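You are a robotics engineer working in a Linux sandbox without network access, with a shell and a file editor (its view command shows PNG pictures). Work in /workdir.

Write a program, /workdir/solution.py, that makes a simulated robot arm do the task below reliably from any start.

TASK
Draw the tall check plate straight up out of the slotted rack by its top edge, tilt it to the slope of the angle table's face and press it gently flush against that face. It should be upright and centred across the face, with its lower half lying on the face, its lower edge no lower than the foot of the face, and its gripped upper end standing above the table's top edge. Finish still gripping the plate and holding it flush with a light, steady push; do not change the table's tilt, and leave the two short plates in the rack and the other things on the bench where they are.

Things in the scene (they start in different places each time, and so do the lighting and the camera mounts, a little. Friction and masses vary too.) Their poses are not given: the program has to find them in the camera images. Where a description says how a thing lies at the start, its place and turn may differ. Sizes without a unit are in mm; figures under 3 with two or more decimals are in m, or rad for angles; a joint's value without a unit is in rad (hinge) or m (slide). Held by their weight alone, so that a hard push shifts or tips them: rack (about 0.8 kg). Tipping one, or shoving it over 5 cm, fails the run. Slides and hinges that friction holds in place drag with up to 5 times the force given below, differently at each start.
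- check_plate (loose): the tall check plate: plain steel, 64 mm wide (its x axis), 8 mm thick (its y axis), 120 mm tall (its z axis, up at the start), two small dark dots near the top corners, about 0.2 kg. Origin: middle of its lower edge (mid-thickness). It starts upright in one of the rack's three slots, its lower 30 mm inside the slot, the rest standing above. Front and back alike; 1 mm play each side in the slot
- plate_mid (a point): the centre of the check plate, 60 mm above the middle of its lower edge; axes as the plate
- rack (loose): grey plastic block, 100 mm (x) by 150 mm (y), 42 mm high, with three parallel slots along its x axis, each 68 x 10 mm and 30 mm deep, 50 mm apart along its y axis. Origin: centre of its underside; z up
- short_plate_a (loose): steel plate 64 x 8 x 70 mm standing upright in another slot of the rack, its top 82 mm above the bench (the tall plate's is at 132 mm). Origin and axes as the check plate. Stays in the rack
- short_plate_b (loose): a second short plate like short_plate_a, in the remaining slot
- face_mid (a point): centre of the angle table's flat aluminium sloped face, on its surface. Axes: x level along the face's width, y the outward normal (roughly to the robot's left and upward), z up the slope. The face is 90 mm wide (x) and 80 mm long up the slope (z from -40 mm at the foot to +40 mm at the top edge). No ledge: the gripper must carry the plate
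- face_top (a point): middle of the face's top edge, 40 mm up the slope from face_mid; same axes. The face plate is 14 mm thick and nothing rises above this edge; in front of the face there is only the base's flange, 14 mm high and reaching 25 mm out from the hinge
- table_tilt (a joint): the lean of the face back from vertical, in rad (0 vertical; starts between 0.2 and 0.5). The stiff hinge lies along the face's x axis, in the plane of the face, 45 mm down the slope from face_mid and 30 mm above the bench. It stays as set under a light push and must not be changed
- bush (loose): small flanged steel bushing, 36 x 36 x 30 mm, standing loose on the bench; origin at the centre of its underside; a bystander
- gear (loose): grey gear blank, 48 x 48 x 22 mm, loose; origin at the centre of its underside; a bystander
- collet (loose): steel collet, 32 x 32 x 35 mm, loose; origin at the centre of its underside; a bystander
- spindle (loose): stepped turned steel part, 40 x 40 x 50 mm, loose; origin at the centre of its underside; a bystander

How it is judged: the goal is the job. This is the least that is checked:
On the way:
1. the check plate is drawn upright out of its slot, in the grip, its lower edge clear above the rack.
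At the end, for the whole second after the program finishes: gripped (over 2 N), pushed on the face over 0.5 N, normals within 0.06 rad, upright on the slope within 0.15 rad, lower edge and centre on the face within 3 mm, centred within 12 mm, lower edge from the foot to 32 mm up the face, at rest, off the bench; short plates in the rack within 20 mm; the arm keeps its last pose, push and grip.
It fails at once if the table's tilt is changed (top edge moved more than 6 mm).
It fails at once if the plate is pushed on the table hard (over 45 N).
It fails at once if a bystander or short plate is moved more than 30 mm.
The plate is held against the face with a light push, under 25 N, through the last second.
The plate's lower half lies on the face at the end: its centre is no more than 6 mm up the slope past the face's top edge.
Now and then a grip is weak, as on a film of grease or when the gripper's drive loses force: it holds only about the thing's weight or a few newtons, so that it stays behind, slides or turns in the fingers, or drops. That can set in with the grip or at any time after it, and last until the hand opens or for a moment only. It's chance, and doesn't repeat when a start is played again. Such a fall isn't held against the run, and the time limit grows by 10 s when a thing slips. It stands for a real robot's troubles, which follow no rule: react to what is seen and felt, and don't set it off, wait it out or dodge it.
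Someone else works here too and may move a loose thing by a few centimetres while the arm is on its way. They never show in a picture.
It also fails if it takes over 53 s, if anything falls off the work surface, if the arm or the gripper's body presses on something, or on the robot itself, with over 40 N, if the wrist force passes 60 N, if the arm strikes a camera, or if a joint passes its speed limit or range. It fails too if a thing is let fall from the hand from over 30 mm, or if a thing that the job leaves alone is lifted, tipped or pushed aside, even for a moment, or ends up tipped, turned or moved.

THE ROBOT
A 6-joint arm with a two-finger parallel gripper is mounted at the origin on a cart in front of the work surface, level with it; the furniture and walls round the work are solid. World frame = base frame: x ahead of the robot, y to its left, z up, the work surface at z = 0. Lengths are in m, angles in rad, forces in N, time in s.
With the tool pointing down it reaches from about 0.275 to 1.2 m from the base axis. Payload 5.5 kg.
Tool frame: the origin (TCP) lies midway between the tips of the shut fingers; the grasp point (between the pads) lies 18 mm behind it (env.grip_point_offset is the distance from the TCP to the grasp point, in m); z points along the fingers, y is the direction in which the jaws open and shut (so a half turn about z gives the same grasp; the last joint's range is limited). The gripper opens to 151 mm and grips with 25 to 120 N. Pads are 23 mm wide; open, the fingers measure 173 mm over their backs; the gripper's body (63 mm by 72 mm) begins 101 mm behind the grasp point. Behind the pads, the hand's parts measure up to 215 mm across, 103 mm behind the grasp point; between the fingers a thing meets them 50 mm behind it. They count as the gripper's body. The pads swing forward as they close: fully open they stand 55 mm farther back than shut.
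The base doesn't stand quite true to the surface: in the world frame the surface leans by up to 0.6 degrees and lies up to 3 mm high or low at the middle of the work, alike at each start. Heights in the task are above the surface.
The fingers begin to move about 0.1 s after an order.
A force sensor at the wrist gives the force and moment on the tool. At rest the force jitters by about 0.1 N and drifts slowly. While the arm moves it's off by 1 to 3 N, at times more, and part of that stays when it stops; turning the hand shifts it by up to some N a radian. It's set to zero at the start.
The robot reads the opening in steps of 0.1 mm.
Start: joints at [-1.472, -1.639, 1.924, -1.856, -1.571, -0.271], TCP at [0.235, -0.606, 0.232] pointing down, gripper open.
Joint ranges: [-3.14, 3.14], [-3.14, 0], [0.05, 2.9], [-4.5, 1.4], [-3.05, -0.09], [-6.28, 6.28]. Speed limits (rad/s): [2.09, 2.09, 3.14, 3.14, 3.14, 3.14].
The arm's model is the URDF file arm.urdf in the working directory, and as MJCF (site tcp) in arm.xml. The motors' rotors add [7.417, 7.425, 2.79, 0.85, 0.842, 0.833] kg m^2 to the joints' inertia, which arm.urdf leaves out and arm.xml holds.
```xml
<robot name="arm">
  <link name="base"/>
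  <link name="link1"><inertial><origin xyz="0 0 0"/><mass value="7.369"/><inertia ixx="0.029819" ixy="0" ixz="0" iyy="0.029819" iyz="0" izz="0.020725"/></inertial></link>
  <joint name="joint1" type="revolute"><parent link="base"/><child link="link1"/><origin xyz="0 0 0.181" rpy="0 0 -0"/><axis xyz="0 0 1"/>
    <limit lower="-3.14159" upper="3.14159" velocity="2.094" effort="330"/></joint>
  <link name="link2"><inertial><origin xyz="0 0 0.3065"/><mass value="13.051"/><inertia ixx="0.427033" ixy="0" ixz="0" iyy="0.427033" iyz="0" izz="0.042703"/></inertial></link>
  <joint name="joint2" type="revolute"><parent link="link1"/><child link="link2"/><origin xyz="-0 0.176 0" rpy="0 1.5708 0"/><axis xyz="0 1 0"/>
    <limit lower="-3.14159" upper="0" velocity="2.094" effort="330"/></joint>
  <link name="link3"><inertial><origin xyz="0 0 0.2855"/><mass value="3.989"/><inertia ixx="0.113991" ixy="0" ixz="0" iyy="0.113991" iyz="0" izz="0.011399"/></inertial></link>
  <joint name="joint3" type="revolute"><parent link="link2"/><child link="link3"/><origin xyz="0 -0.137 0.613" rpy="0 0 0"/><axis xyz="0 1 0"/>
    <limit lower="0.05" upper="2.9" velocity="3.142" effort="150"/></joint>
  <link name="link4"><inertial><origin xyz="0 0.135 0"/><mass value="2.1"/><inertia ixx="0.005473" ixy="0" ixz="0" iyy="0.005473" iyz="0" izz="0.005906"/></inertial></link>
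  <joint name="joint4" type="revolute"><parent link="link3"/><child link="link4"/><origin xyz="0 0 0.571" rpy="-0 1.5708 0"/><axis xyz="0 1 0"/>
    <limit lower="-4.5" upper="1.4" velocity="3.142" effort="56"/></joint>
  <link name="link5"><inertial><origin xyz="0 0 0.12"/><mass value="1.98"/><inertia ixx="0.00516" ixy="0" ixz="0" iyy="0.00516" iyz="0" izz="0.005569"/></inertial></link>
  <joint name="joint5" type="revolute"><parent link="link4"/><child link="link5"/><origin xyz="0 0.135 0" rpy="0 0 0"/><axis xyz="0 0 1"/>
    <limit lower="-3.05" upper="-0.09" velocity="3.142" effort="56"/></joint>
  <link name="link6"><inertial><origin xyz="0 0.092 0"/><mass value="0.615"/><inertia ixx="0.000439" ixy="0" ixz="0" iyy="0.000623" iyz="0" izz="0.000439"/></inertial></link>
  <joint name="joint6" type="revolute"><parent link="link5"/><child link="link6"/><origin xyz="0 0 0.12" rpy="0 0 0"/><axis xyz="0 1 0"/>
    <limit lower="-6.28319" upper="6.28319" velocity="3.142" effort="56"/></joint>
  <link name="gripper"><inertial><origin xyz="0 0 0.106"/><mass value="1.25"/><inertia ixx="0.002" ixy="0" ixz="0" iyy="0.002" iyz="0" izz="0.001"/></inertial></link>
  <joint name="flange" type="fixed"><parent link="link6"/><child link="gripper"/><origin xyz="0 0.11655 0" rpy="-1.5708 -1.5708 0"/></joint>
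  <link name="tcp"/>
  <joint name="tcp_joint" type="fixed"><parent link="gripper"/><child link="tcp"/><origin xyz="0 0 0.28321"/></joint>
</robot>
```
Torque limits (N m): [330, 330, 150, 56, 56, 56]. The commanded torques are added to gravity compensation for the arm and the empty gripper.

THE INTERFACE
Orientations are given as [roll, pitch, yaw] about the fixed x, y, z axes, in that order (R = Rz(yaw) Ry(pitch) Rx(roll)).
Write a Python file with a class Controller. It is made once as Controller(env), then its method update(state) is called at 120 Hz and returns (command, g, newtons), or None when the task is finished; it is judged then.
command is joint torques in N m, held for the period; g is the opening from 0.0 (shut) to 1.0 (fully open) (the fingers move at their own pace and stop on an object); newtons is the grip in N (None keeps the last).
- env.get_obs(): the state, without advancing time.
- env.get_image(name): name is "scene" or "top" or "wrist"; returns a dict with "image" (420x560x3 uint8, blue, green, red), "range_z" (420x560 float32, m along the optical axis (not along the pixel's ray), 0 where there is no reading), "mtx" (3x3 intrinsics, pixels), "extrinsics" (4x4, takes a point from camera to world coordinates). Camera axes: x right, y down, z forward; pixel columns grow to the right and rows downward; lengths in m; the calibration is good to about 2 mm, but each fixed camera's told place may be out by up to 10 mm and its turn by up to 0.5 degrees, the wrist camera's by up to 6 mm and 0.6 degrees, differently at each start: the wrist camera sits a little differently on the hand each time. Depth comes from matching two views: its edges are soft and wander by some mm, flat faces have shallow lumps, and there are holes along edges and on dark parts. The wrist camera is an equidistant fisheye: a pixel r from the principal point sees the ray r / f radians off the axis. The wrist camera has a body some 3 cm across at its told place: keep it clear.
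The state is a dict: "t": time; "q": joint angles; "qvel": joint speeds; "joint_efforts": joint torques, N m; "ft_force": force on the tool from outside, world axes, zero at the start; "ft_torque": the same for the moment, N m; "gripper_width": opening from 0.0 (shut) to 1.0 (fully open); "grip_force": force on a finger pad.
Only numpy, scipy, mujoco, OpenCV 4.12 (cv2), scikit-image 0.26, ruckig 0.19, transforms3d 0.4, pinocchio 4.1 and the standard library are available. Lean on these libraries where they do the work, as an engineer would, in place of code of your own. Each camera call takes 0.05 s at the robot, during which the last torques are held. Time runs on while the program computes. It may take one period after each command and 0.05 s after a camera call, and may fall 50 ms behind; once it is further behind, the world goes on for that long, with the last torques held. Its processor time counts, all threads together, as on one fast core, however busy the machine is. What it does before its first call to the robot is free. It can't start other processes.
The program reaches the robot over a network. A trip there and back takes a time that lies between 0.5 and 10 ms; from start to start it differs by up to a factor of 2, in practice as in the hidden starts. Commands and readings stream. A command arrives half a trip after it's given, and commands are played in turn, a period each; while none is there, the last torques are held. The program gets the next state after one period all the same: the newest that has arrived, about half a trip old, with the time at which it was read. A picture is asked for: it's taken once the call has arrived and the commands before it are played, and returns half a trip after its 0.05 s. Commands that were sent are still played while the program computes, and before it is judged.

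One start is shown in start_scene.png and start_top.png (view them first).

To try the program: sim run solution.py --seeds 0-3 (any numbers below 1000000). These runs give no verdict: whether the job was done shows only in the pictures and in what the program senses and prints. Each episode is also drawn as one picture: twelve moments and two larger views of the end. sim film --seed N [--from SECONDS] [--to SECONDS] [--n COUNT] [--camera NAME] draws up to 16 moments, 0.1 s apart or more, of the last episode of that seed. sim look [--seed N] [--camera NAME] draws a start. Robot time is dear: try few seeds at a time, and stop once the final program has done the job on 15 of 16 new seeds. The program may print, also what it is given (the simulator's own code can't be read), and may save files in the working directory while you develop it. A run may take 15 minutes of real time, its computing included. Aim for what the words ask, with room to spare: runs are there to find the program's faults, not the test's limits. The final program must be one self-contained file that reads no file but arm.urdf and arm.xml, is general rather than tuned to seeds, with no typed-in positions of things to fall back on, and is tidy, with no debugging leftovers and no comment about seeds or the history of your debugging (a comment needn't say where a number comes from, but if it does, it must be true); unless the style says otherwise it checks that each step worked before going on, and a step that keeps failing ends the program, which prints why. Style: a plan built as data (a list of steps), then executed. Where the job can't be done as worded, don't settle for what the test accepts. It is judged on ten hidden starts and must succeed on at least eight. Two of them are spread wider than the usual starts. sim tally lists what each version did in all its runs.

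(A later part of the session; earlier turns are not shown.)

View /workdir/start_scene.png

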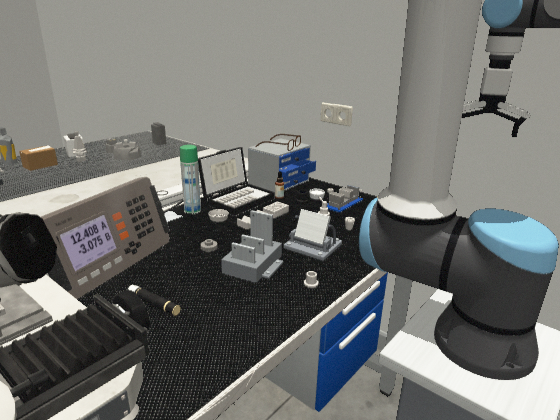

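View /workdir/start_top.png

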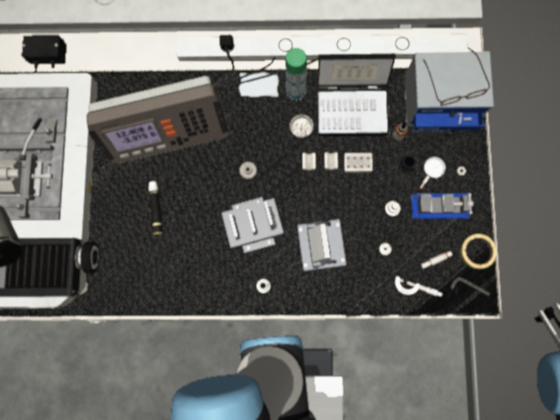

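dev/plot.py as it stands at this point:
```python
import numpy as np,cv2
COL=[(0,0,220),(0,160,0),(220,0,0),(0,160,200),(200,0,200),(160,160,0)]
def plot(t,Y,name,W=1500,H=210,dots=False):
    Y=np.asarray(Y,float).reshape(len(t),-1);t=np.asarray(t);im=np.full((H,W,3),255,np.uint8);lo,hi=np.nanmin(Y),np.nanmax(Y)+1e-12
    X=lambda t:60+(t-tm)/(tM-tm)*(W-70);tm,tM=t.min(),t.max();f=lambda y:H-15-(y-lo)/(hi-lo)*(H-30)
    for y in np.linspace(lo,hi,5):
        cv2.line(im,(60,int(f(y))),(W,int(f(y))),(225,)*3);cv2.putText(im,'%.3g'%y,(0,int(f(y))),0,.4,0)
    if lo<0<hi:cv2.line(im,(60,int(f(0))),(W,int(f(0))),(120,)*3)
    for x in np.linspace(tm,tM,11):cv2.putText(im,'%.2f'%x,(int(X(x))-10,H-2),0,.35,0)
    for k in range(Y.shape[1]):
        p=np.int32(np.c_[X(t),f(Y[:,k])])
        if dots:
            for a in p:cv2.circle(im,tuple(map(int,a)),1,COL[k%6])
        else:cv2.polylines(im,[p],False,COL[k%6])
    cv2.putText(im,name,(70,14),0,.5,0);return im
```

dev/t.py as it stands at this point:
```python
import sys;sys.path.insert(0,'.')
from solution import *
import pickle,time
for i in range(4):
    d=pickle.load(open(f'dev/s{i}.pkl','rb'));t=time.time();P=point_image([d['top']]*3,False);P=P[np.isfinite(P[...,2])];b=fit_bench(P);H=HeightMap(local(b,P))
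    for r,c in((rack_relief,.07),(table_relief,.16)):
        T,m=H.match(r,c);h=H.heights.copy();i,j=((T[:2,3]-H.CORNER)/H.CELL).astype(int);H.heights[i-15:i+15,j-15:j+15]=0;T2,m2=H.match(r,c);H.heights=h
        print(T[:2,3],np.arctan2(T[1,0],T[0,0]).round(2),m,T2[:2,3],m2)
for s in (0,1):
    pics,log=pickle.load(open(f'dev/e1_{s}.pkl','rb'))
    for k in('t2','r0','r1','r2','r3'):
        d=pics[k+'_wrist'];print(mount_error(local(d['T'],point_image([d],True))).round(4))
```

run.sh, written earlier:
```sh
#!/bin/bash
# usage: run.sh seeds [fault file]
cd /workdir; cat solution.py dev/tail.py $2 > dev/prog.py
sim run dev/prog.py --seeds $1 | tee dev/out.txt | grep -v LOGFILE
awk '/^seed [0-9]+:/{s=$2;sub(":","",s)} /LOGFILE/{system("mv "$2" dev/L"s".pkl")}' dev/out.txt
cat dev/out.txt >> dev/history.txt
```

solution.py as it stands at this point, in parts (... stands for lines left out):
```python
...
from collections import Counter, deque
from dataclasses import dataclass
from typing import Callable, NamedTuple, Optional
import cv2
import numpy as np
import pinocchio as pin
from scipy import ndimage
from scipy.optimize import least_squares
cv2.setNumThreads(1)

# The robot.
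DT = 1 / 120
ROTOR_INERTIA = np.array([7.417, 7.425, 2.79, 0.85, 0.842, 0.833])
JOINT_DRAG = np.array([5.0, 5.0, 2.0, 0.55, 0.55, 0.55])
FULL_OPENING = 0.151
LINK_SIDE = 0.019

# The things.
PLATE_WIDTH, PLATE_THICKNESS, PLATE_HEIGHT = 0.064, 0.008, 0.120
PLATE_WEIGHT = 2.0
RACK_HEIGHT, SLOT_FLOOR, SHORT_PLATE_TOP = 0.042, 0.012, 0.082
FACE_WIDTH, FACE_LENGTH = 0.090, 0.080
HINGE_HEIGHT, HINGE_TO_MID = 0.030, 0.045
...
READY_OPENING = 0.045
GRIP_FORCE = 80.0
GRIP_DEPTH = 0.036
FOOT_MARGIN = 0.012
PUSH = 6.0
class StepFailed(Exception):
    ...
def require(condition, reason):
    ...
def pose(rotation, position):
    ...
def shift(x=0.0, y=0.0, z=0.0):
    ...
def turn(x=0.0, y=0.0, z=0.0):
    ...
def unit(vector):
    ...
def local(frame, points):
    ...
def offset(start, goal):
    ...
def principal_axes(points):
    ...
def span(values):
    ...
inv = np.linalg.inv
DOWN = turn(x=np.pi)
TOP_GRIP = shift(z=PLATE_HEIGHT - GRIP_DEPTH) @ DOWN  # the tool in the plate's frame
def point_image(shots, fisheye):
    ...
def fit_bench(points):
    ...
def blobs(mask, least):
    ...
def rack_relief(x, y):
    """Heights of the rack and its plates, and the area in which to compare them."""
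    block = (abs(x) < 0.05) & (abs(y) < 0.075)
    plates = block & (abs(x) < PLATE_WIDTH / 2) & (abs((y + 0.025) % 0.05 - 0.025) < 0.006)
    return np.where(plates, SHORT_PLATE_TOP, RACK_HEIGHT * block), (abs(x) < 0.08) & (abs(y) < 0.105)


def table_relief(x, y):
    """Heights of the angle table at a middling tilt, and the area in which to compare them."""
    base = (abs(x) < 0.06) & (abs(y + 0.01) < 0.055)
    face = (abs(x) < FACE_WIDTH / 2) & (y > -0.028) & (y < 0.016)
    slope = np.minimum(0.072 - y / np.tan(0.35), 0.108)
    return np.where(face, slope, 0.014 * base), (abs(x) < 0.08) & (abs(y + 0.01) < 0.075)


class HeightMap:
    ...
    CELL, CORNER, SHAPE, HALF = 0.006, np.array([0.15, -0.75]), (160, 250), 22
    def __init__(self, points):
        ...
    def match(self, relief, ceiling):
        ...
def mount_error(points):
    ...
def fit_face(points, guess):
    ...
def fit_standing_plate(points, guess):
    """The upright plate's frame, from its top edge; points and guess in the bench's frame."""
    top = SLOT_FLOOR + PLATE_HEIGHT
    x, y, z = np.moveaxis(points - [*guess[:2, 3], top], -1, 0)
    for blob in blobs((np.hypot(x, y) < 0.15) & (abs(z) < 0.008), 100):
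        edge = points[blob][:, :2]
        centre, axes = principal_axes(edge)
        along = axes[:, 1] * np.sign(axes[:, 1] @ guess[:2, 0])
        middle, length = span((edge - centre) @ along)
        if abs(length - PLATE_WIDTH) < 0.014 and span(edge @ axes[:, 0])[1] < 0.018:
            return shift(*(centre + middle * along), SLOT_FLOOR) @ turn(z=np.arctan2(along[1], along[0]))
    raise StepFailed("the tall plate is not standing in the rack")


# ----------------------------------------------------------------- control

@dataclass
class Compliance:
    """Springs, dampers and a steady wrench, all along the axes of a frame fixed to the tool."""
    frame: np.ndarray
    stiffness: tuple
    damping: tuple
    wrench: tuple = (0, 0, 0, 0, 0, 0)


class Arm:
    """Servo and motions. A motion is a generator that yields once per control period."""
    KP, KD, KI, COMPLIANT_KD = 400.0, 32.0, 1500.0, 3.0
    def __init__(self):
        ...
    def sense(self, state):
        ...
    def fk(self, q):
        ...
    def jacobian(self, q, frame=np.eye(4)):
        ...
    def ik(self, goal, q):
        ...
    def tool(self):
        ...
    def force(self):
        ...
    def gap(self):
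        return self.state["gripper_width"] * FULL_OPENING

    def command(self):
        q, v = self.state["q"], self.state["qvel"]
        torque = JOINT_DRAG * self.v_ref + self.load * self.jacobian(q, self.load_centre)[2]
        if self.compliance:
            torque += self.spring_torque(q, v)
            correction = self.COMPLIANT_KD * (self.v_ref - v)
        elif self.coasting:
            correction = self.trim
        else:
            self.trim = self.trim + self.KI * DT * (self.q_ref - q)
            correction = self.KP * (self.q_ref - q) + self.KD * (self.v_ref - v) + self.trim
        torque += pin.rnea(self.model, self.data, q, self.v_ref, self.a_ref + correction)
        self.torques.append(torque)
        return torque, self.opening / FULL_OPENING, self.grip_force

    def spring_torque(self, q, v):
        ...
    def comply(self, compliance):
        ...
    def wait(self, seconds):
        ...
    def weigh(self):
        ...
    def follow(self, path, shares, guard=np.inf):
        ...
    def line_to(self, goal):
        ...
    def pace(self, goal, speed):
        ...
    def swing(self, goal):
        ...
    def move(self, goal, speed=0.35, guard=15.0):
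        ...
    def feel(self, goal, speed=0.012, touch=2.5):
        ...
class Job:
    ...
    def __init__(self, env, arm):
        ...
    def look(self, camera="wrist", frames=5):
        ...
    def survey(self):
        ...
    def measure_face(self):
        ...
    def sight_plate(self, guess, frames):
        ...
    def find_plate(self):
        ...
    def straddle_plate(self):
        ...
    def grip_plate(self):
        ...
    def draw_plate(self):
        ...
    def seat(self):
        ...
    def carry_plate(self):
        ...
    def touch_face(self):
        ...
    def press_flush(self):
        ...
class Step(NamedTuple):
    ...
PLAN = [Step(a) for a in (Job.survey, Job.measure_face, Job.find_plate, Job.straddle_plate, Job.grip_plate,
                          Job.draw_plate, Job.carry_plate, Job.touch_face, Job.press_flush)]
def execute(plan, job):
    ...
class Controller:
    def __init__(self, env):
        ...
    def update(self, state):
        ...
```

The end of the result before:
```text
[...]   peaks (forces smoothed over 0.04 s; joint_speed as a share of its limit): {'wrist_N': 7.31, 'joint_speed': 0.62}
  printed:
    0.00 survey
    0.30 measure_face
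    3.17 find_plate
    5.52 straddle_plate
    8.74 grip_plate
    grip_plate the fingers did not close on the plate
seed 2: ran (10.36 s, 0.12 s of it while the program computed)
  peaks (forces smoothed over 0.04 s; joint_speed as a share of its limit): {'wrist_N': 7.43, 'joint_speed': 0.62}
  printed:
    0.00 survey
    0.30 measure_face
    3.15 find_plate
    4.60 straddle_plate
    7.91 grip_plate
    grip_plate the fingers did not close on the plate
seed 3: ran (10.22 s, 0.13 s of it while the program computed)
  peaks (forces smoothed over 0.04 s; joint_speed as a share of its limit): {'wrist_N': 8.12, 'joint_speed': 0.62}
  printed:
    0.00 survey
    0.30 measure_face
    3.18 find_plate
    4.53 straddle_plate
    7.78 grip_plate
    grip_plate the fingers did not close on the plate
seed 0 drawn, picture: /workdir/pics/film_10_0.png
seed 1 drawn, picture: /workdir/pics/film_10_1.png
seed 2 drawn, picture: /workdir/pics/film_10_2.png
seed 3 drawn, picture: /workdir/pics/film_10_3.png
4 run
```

```bash
cd /workdir; cat > dev/p.py <<'E'
import sys,pickle;sys.path[:0]=['/workdir','/workdir/dev']
from plot import *
looks,log=pickle.load(open(f'/workdir/dev/L{sys.argv[1]}.pkl','rb'));a,b=map(float,sys.argv[2:4])
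log=[l for l in log if a<l['t']<b]
L={k:np.array([l[k] for l in log]) for k in log[0]};t=L['t']
cv2.imwrite('/workdir/dev/b.png',np.vstack([plot(t,(L['p']-L['p'][0])*1e3,'p',H=170),plot(t,(L['qr']-L['q'])*1e3,'err',H=170),plot(t,L['ft_force'],'f',H=170),plot(t,L['gripper_width']*151,'g',H=150),plot(t,L['grip_force'],'gf',H=150)]))
print(L['gripper_width'][-1]*151,L['grip_force'][-1])
E
python dev/p.py 0 5 20
```

View /workdir/dev/b.png

View /workdir/pics/film_10_0.png

```text
4.159509283819628 80.09685812758107
```

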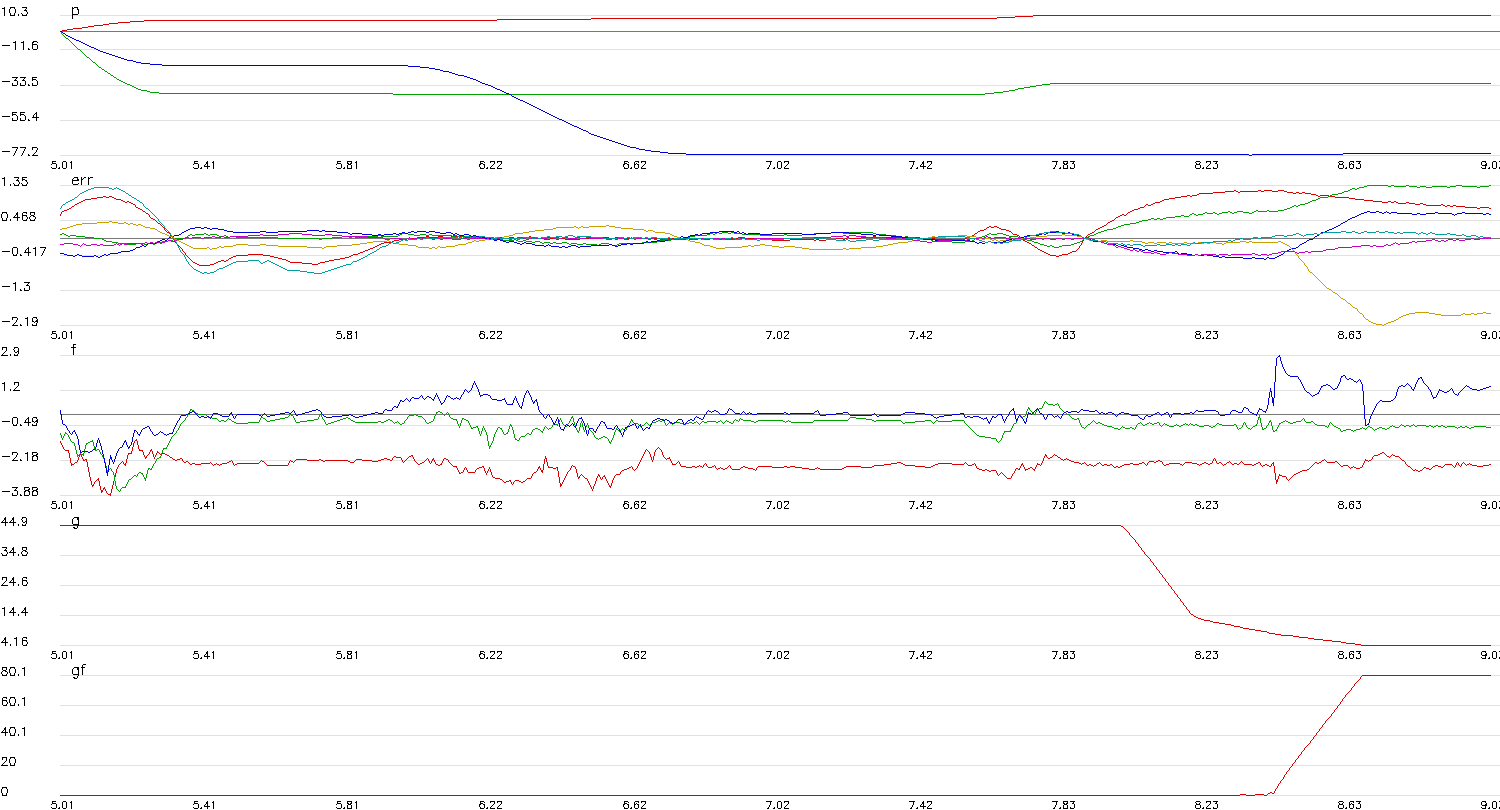

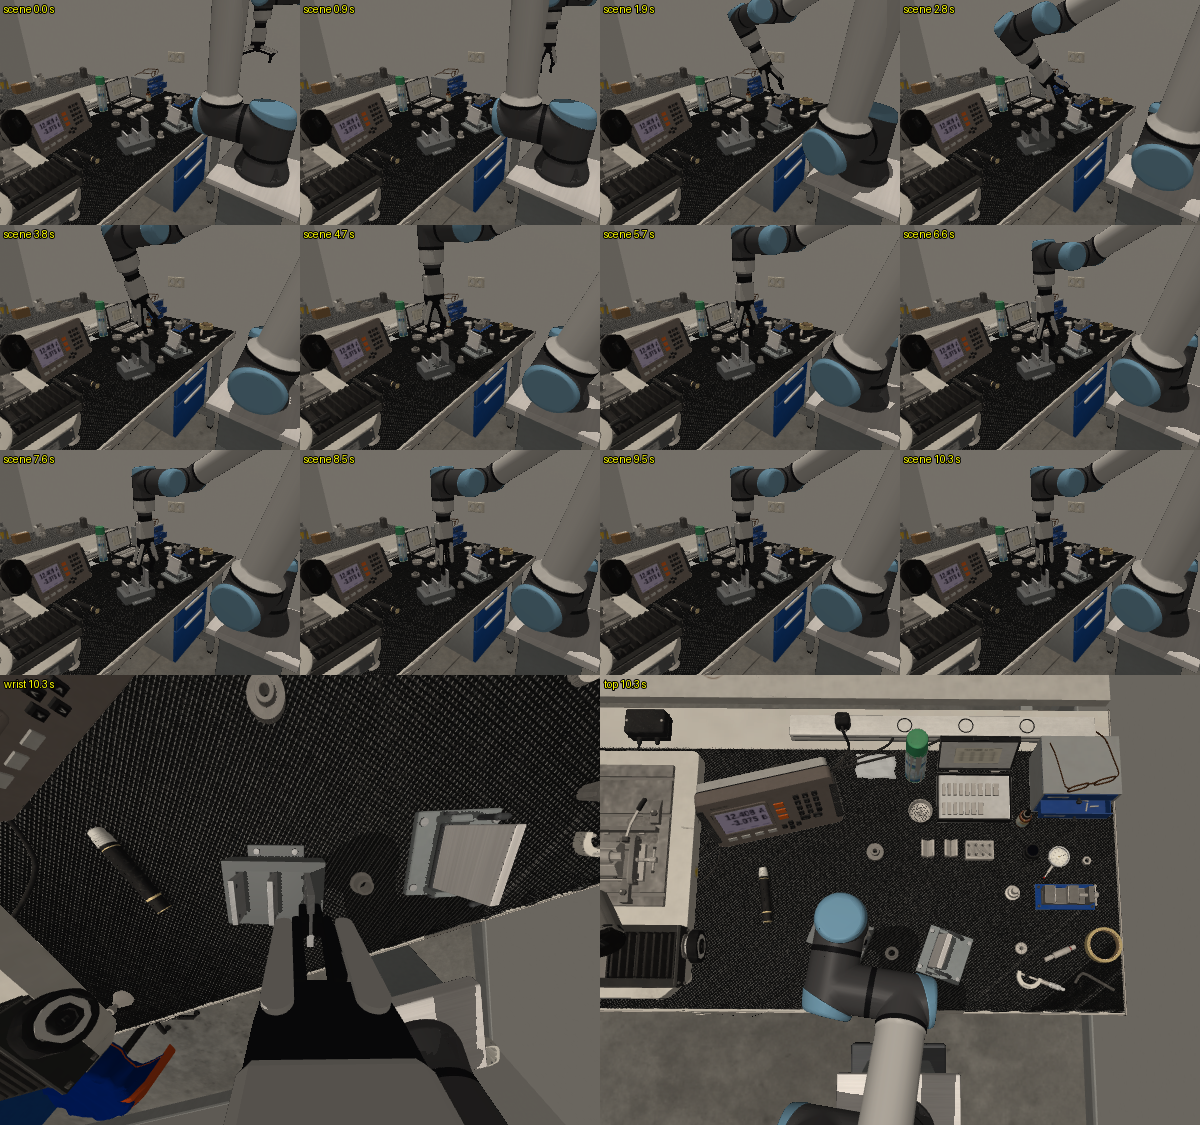

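```bash
cd /workdir; python - <<'E'
s=open('solution.py').read()
s=s.replace('''        return self.state["gripper_width"] * FULL_OPENING
''','''        return self.state["gripper_width"] * FULL_OPENING + FINGER_FLEX * self.state["grip_force"]
''').replace("LINK_SIDE = 0.019\n","FINGER_FLEX = 4.8e-5\nLINK_SIDE = 0.019\n")
s=s.replace('''            self.trim = self.trim + self.KI * DT * (self.q_ref - q)
            correction = self.KP * (self.q_ref - q) + self.KD * (self.v_ref - v) + self.trim
''','''            # The state lags the newest reference by about two periods.
            error = self.q_ref - 2 * DT * self.v_ref + DT ** 2 * self.a_ref - q
            self.trim = self.trim + self.KI * DT * error
            correction = self.KP * error + self.KD * (self.v_ref - 1.5 * DT * self.a_ref - v) + self.trim
''').replace("32.0, 1500.0","32.0, 1800.0")
open('solution.py','w').write(s)
E
dev/run.sh 4-7
cat > dev/t.py <<'E'
import sys;sys.path.insert(0,'.')
from solution import *
import pickle,time
np.set_printoptions(linewidth=220)
A=[[],[]]
for i in range(8):
    d=pickle.load(open(f'dev/L{i}.pkl','rb'))[0][0];P=point_image(d['shots'],False);P=P[np.isfinite(P[...,2])];b=fit_bench(P);H=HeightMap(local(b,P))
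    for k,(r,c) in enumerate(((rack_relief,.07),(table_relief,.16))):
        T,m=H.match(r,c);g=np.stack(np.mgrid[-10:11,-11:12],-1)*.01@T[:2,:2].T+T[:2,3]
        A[k].append(ndimage.map_coordinates(H.heights,np.moveaxis((g-H.CORNER)/H.CELL-.5,-1,0),order=1))
for a in A:print((np.mean(a,0)*1000).astype(int))
E
python dev/t.py
```

```text
seed 4: ran (21.77 s, 0.12 s of it while the program computed)
  peaks (forces smoothed over 0.04 s; joint_speed as a share of its limit): {'wrist_N': 5.85, 'joint_speed': 0.62}
  printed:
    0.00 survey
    0.30 measure_face
    3.32 find_plate
    4.64 straddle_plate
    7.90 grip_plate
    9.05 draw_plate
    weight 2.062595729776409
    11.62 carry_plate
    14.07 touch_face
    15.96 press_flush
    [ 0.   3.4 -0.1  0.8 -0.1 -0.2] [ 1.8  0.5 -1.5]
    [-0.   3.1 -0.1  1.9  0.3 -1.2] [ 1.4  4.2 -2.1]
    [-0.   3.  -0.1 -0.9  0.5 -1.3] [ 1.6  4.3 -2.1]
    [-0.   2.7 -0.1 -4.5  0.5 -1.3] [ 1.3  4.3 -2.1]
    [-0.   2.4 -0.1 -8.4  0.5 -1.4] [ 1.6  4.4 -2. ]
    [ -0.    2.1  -0.1 -12.2   0.5  -1.6] [ 1.7  4.2 -2. ]
    [ -0.    1.8  -0.1 -15.    0.3  -2. ] [ 1.9  3.9 -1.9]
    [  0.    1.7  -0.1 -16.5   0.1  -2. ] [ 1.8  3.8 -1.8]
    [  0.    1.6  -0.1 -17.1   0.1  -2.1] [ 1.8  3.8 -1.8]
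    [  0.    1.6  -0.1 -17.2   0.1  -2. ] [ 1.8  3.8 -1.8]
seed 5: ran (21.47 s, 0.17 s of it while the program computed)
  peaks (forces smoothed over 0.04 s; joint_speed as a share of its limit): {'wrist_N': 6.19, 'joint_speed': 0.62}
  printed:
    0.00 survey
    0.30 measure_face
    3.57 find_plate
    4.87 straddle_plate
    8.20 grip_plate
    9.35 draw_plate
    weight 1.5628150073599159
    11.93 carry_plate
    13.77 touch_face
    15.60 press_flush
    [ 0.   4.  -0.1  1.4 -0.1  0.1] [-1.   0.8 -0.6]
    [ 0.   3.8 -0.1  2.6  0.   4. ] [-0.7  4.1 -1.4]
    [ 0.   3.6 -0.1  0.4 -0.1  3.8] [-0.7  4.  -1.5]
    [ 0.   3.4 -0.1 -2.7 -0.1  3.8] [-0.7  4.  -1.5]
    [ 0.1  3.2 -0.1 -6.1 -0.1  3.8] [-0.6  4.  -1.4]
    [ 0.   2.9 -0.1 -9.1 -0.1  3.6] [-0.7  3.7 -1.4]
    [  0.1   2.7  -0.1 -11.   -0.    3.5] [-0.7  3.6 -1.6]
    [  0.    2.6  -0.1 -11.9  -0.    3.4] [-0.8  3.6 -1.5]
    [  0.    2.5  -0.1 -12.2  -0.    3.4] [-0.8  3.6 -1.4]
    [  0.    2.5  -0.1 -12.3  -0.1   3.3] [-0.8  3.6 -1.5]
seed 6: ran (23.51 s, 0.23 s of it while the program computed)
  peaks (forces smoothed over 0.04 s; joint_speed as a share of its limit): {'wrist_N': 6.22, 'joint_speed': 0.62}
  printed:
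    0.00 survey
    0.30 measure_face
    2.94 find_plate
    5.31 straddle_plate
    8.58 grip_plate
    9.73 draw_plate
    weight 2.577180356979195
    12.31 carry_plate
    15.23 touch_face
    17.58 press_flush
    [ 0.  -2.4 -0.1  1.1 -0.1 -0. ] [-2.1  2.  -1.7]
    [-0.  -2.8 -0.1  1.9  0.3  0.8] [-2.3  5.9 -1.8]
    [-0.  -3.  -0.1 -0.8  0.5  0.6] [-2.5  5.9 -1.6]
    [-0.  -3.2 -0.1 -4.5  0.4  0.6] [-2.3  5.9 -1.7]
    [-0.  -3.5 -0.1 -8.3  0.4  0.5] [-2.4  5.9 -1.6]
    [ -0.   -3.8  -0.1 -12.2   0.3   0.5] [-2.1  5.8 -1.4]
    [ -0.   -4.   -0.2 -16.    0.4   0.4] [-2.2  5.9 -1.3]
    [ -0.   -4.3  -0.2 -19.6   0.3   0.4] [-2.2  5.7 -1.5]
    [  0.   -4.6  -0.1 -22.1   0.2   0.5] [-2.2  5.6 -1.3]
    [  0.   -4.7  -0.2 -23.4   0.1   0.3] [-2.2  5.4 -1.4]
seed 7: ran (22.48 s, 0.13 s of it while the program computed)
  peaks (forces smoothed over 0.04 s; joint_speed as a share of its limit): {'wrist_N': 5.95, 'joint_speed': 0.62}
  printed:
    0.00 survey
    0.30 measure_face
    3.20 find_plate
    4.87 straddle_plate
    8.07 grip_plate
    9.22 draw_plate
    weight 1.5505292284451377
    11.81 carry_plate
    14.51 touch_face
    16.66 press_flush
    [ 0.   0.3 -0.   1.1 -0.1 -0. ] [-1.2  2.5 -0.6]
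    [ 0.  -0.  -0.   1.8  0.1  0.9] [-0.8  5.7 -1.7]
    [ 0.  -0.2 -0.  -1.1  0.2  0.8] [-0.9  5.5 -1.7]
    [ 0.  -0.5 -0.  -5.1  0.1  0.6] [-0.9  5.6 -2. ]
    [ 0.  -0.7 -0.  -9.3  0.1  0.5] [-1.1  5.5 -1.5]
    [  0.   -1.1  -0.  -12.8   0.    0.6] [-1.   5.3 -1.7]
    [  0.   -1.3  -0.  -14.5  -0.    0.3] [-0.9  5.  -1.5]
    [  0.   -1.4  -0.  -14.9  -0.    0.3] [-0.9  5.1 -1.6]
    [  0.1  -1.4  -0.  -15.   -0.1   0.3] [-1.   5.1 -1.6]
    [  0.   -1.4  -0.  -14.9  -0.    0.3] [-0.9  5.2 -1.5]
seed 4 drawn, picture: /workdir/pics/film_14_4.png
seed 5 drawn, picture: /workdir/pics/film_14_5.png
seed 6 drawn, picture: /workdir/pics/film_14_6.png
seed 7 drawn, picture: /workdir/pics/film_14_7.png
4 run
[[ 2  2  3  2  2  3  3  2  3  4  3  2  3  1  1  3  2  3  2  3  4  4  4]
 [ 3  2  2  3  2  2  3  4  4  4  4  3  2  2  3  3  3  3  3  3  3  4  3]
 [ 3  3  2  3  3  2  3  4  5  5  5  4  4  3  3  2  2  2  3  3  3  4  3]
 [ 4  3  3  3  3  2  4  7  8  9  9  8  8  7  6  4  3  4  3  2  3  3  3]
 [ 3  2  3  4  6  7 10 16 17 18 17 17 15 16 15 15 12 13  8  5  2  3  2]
 [ 3  2  2 11 25 31 32 35 34 34 34 35 33 35 32 31 28 27 21 10  4  3  3]
 [ 2  2  3 21 41 46 51 49 46 45 47 52 48 45 43 44 46 43 33 16  5  2  3]
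 [ 1  2  3 21 44 57 70 63 51 47 58 65 57 49 47 58 67 53 40 19  5  2  3]
 [ 3  2  3 21 44 66 87 69 53 48 61 78 62 48 47 65 75 65 41 21  6  2  3]
 [ 1  2  5 23 43 69 87 68 54 47 68 78 59 49 47 68 79 68 45 24  6  4  3]
 [ 2  2  3 21 44 68 87 68 53 47 63 78 61 47 46 66 79 62 43 22  7  5  4]
 [ 3  2  4 20 42 70 86 70 51 47 68 75 61 47 45 66 80 68 45 24  8  4  4]
 [ 2  1  3 20 41 66 85 70 53 46 61 74 59 46 44 57 79 68 47 25  8  4  5]
 [ 2  2  4 20 41 58 72 63 51 45 59 68 59 46 43 50 66 61 47 25  8  4  5]
 [ 3  3  5 20 38 47 54 53 46 41 42 48 48 42 39 41 49 50 39 24  8  4  4]
 [ 3  3  4 13 27 33 34 34 33 29 28 29 31 30 30 30 31 33 27 16  7  3  3]
 [ 4  3  2  5 10 13 15 16 15 14 13 13 13 14 13 14 13 15 12  8  4  3  2]
 [ 3  4  3  3  3  3  4  6  5  5  5  6  4  5  6  5  2  4  4  3  3  3  3]
 [ 3  3  2  2  1  2  1  1  2  2  2  2  3  2  4  3  2  2  3  3  2  2  2]
 [ 2  3  2  2  1  2  1  1  1  2  2  3  4  4  3  1  2  2  2  2  2  2  2]
 [ 3  3  3  3  2  1  1  1  2  2  3  4  5  4  3  2  1  1  2  3  3  3  3]]
[[  4   4   3   3   3   2   1   0   0   1   1   1   2   2   3   2   2   2   3   4   5   6   6]
 [  3   4   3   3   2   2   2   1   1   1   1   2   2   2   2   3   3   2   2   3   3   4   4]
 [  3   3   3   3   2   2   3   3   3   2   2   2   3   4   4   4   3   3   2   2   4   3   4]
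 [  3   3   3   3   4   6   9  11  12  12  14  13  14  11  10   8   6   3   2   2   2   3   3]
 [  2   2   2   7  11  15  23  30  38  45  46  40  32  20  17  13   6   3   2   3   2   2   2]
 [  1   2   3   9  15  20  30  37  46  65  73  60  42  27  18  13   7   3   2   3   2   3   3]
 [  1   2   3  10  15  18  22  27  45  85  94  78  52  30  19  12   7   4   2   3   4   4   3]
 [  2   2   5   9  14  16  17  23  49  94 101  83  53  31  18  11   6   4   3   4   4   4   4]
 [  1   3   5  10  13  16  17  22  53  93 101  83  51  31  18  11   5   3   3   3   3   3   4]
 [  2   3   5  10  13  15  17  24  53  98 100  81  53  30  17  11   5   2   2   3   2   3   5]
 [  2   2   4   8  13  14  16  27  53  99 100  80  53  30  18  10   5   2   2   2   3   3   5]
 [  3   2   4   8  12  14  15  26  47  98 101  81  54  28  17  11   5   2   2   3   6   6   6]
 [  3   2   4   9  12  14  14  25  55  99 101  81  54  28  17   9   3   2   2   4   6   7   7]
 [  3   3   5  10  12  15  16  26  62  95  99  79  51  28  16   9   3   1   1   4   6   8   8]
 [  3   3   3   9  15  17  20  31  59  91  91  73  47  27  16  10   3   2   2   4   6  10  14]
 [  2   3   3   8  13  18  25  37  54  74  75  57  37  25  14   9   3   2   2   5   6  10  15]
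 [  2   2   3   5   9  12  21  28  39  52  50  38  26  16   9   7   3   3   3   4   6  12  15]
 [  1   2   1   2   3   4   8  12  18  20  21  16   9   6   5   3   2   1   2   4   7  13  15]
 [  1   2   0   1   1   2   2   3   3   4   5   5   4   3   2   2   2   2   3   5   8  14  14]
 [  1   1   1   1   1   1   1   1   1   1   2   2   3   3   2   2   2   3   6   7   9  13  13]
 [  1   2   1   1   1   1   1   1   1   1   2   2   3   2   3   3   4   5   6   6   7   9  10]]
```

```bash
cd /workdir; cat > dev/t.py <<'E'
import sys;sys.path[:0]=['.','dev']
from solution import *
from plot import *
import pickle,time
np.set_printoptions(linewidth=220,precision=1,suppress=True)
rows=[]
for i in range(8):
    looks=pickle.load(open(f'dev/L{i}.pkl','rb'))[0];row=[];ref=None
    for d in looks:
        P=point_image(d['shots'],d['fish']);j=d['job']
        if d['fish']:P-=d['tool'][:3,:3]@j['camera_error']
        if d['step'] in('find_plate','straddle_plate'):
            b=fit_bench(P);S=b@fit_standing_plate(local(b,P),j['rack']);ref=S if ref is None else ref;print(i,offset(np.eye(4),inv(ref)@S)*1e3,j['camera_error']*1e3,(b@[.5,0,0,1])[2].round(4))
        if d['step'] in('draw_plate','carry_plate'):
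            Q=local(d['tool'],P);m=(abs(Q[...,1])<(.005 if d['fish'] else .02))&(abs(Q[...,0])<.07)&(Q[...,2]>-.06)&(Q[...,2]<.11);Q=np.r_[Q[m],[[-.07,0,-.06],[.07,0,.11]]]
            if d['fish']:row.append(cv2.resize(d['shots'][0]['image'][140:300,260:340],(200,400),interpolation=0))
            row.append(plot(Q[:,0]*1e3,-Q[:,2]*1e3,d['step'],375,400,True))
    if row:rows.append(np.hstack(row))
cv2.imwrite('dev/a.png',np.vstack(rows))
E
python dev/t.py
```

View /workdir/dev/a.png

View /workdir/pics/film_14_6.png

```text
0 [ 0.  0.  0. -0. -0.  0.] [-0.9  0.9  0. ] 0.0034
0 [ 1.7 -2.6  0.4  0.4  0.9  6.7] [-0.9  0.9  0. ] 0.0037
0 [ 0.9 -3.3 -0.1  0.7  1.7 27.4] [-0.9  0.9  0. ] 0.0031
1 [ 0.  0.  0.  0. -0. -0.] [-0.8 -4.3  0. ] -0.0002
1 [-0.  -1.4  0.3  0.3  0.2  1.8] [-0.8 -4.3  0. ] 0.0
1 [-0.3 -1.4  0.3  0.5  0.5  5.9] [-0.8 -4.3  0. ] -0.0
2 [ 0.  0. -0.  0.  0. -0.] [-3.3  0.8  0. ] -0.0015
2 [ 0.9 -0.7 -0.1  0.6  0.9  5.7] [-3.3  0.8  0. ] -0.0017
2 [ 1.6 -0.4 -0.   1.   1.5  9.1] [-3.3  0.8  0. ] -0.0016
3 [ 0.  0. -0. -0.  0. -0.] [ 2.  -0.4  0. ] 0.0016
3 [  1.4   0.5  -0.1   0.1   1.1 -12.1] [ 2.  -0.4  0. ] 0.0015
3 [ 0.4  0.1 -0.2  0.6  1.2 -9.3] [ 2.  -0.4  0. ] 0.0013
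4 [ 0. -0.  0.  0.  0. -0.] [ 2.2 -0.7  0. ] -0.0056
4 [  0.3  -0.9   0.3   0.8   0.6 -26. ] [ 2.2 -0.7  0. ] -0.0054
4 [  0.9  -0.9   0.2   1.1   1.2 -23.2] [ 2.2 -0.7  0. ] -0.0055
5 [ 0. -0.  0.  0.  0.  0.] [4.9 0.7 0. ] -0.006
5 [ 1.2 -0.5  0.3  0.8  1.   4.1] [4.9 0.7 0. ] -0.0057
5 [ 0.8 -0.   0.7  1.   1.6 -7.9] [4.9 0.7 0. ] -0.0053
6 [ 0. -0.  0.  0.  0. -0.] [1.3 1.3 0. ] 0.0006
6 [  1.1  -1.5   0.7   1.2   1.1 -23.4] [1.3 1.3 0. ] 0.001
6 [  0.2  -1.6   1.    1.5   1.1 -20.6] [1.3 1.3 0. ] 0.0012
7 [-0.  0.  0. -0.  0. -0.] [ 1.  -1.8  0. ] -0.0023
7 [ 0.9  0.1  0.6 -0.   0.5 11.1] [ 1.  -1.8  0. ] -0.0016
7 [ 0.5  0.2  1.   0.3  1.  17.9] [ 1.  -1.8  0. ] -0.0014
```

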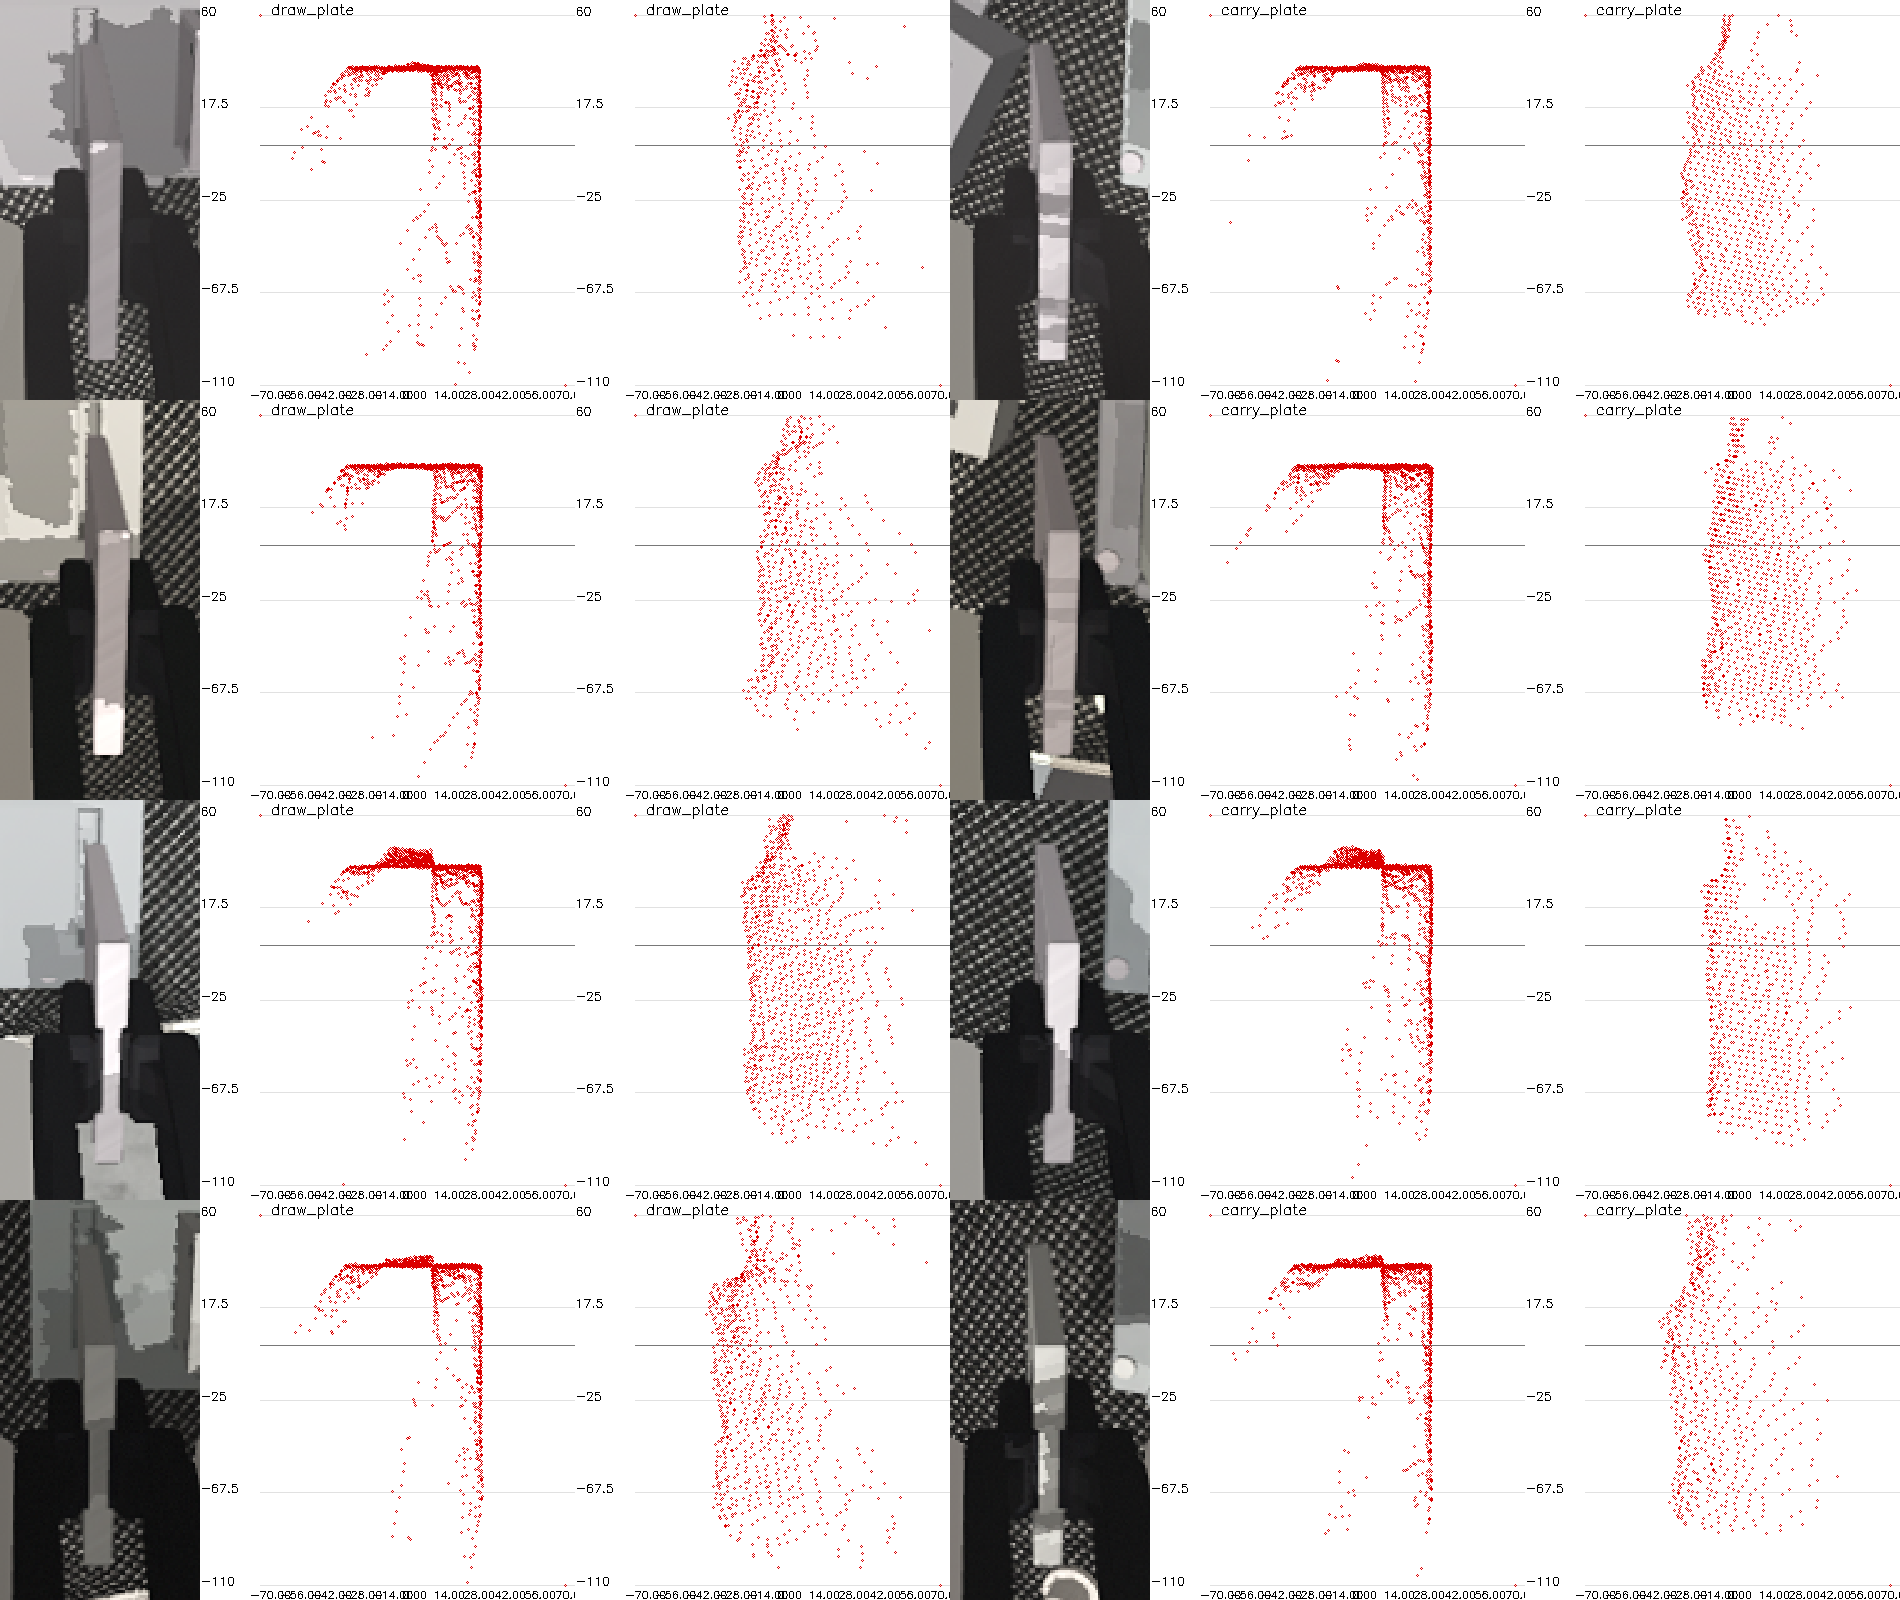

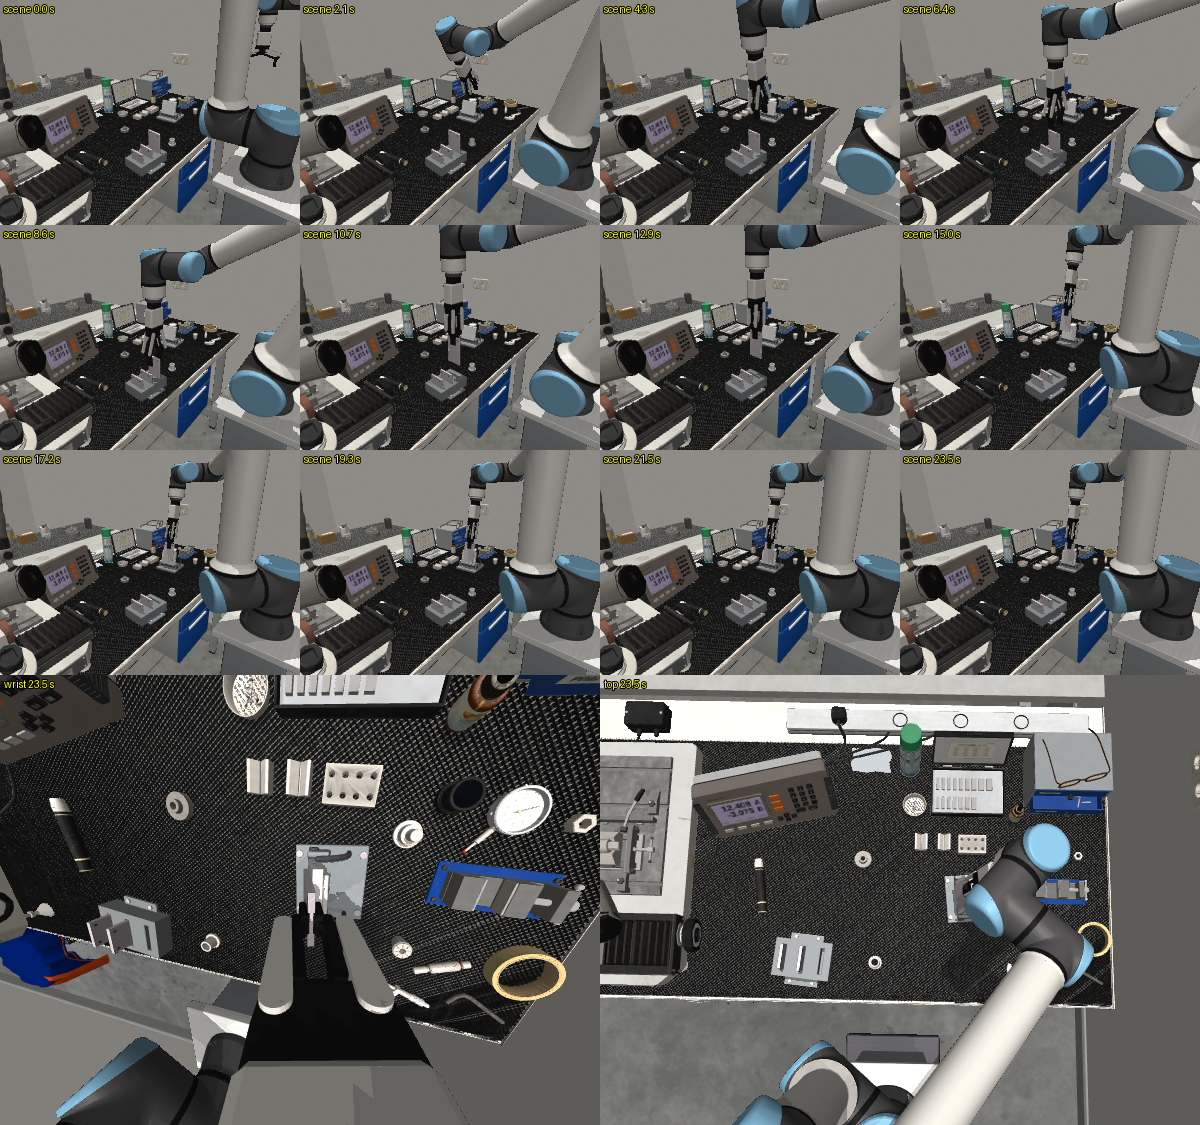

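```bash
cd /workdir; python - <<'E'
s=open('solution.py').read()
s=s.replace('''    base = (abs(x) < 0.06) & (abs(y + 0.01) < 0.055)
    face = (abs(x) < FACE_WIDTH / 2) & (y > -0.028) & (y < 0.016)
    slope = np.minimum(0.072 - y / np.tan(0.35), 0.108)
    return np.where(face, slope, 0.014 * base), (abs(x) < 0.08) & (abs(y + 0.01) < 0.075)
''','''    base = (abs(x) < 0.065) & (abs(y + 0.015) < 0.06)
    face = (abs(x) < 0.055) & (y > -0.03) & (y < 0.02)
    slope = np.minimum(0.078 - y / np.tan(0.35), 0.108)
    return np.where(face, slope, 0.014 * base), (abs(x) < 0.08) & (abs(y + 0.015) < 0.08)
''').replace("(abs(x) < 0.05) & (abs(y) < 0.075)","(abs(x) < 0.054) & (abs(y) < 0.079)").replace("- 0.025) < 0.006)","- 0.025) < 0.012)").replace("block & (abs(x) < PLATE_WIDTH / 2)","block & (abs(x) < 0.036)")
open('solution.py','w').write(s)
E
cat > dev/t.py <<'E'
import sys;sys.path[:0]=['.','dev']
from solution import *
from plot import *
import pickle,time
np.set_printoptions(linewidth=220,precision=1,suppress=True)
for i in range(8):
    looks=pickle.load(open(f'dev/L{i}.pkl','rb'))[0]
    P=point_image(looks[0]['shots'],False);P=P[np.isfinite(P[...,2])];b=fit_bench(P);H=HeightMap(local(b,P))
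    for r,c in((rack_relief,.07),(table_relief,.16)):
        T,m=H.match(r,c);h=H.heights.copy();a,j=((T[:2,3]-H.CORNER)/H.CELL).astype(int);H.heights[a-15:a+15,j-15:j+15]=0;T2,m2=H.match(r,c);H.heights=h
        print(np.r_[m,m2]*1e3,end=' ')
    d=looks[3];P=point_image(d['shots'],True);b=fit_bench(P);p=d['tool'][:3,3];zb=(b@[p[0],p[1],0,1])[2]+.0045*(p[0]-.5)-.008*p[1]
    print('bench %.1f'%(zb*1e3),end=' ')
    for d in looks[1:3]:
        x,y,z=np.moveaxis(local(d['tool'],point_image(d['shots'],True))-looks[3]['job']['camera_error'],-1,0)
        m=(abs(x)<.006)&(abs(y)>.023)&(abs(y)<.028)&(z>-.06)&(z<-.03);print(m.sum(),(np.percentile(z[m],[25,50])-zb)*1e3,end=' ')
    print()
E
python dev/t.py
```

```text
[ 7.7 18.2] [10.2 21.3] bench 4.8 307 [-54.9 -52.6] 306 [-54.5 -52.3] 
[ 7.5 18.1] [ 9.5 21.6] bench 0.5 338 [-48.  -45.6] 344 [-48.  -45.7] 
[ 8.  17.9] [ 8.7 20.8] bench -2.0 331 [-42.9 -41. ] 327 [-43.  -40.9] 
[ 8.4 16.9] [ 9.8 21.9] bench 2.3 308 [-51.  -49.5] 279 [-51.1 -49.3] 
[ 6.3 17. ] [ 9.8 21.3] bench -4.9 309 [-37.2 -35. ] 293 [-36.9 -34.8] 
[ 6.5 19.3] [ 8.7 22.4] bench -5.7 316 [-36.4 -34. ] 300 [-36.2 -34. ] 
[ 8.2 19.4] [10.2 22. ] bench 2.2 343 [-50.8 -48.4] 304 [-50.9 -48.8] 
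[ 7.6 17.4] [ 8.8 20.7] bench -1.4 310 [-44.7 -43. ] 276 [-44.6 -43.1]
```

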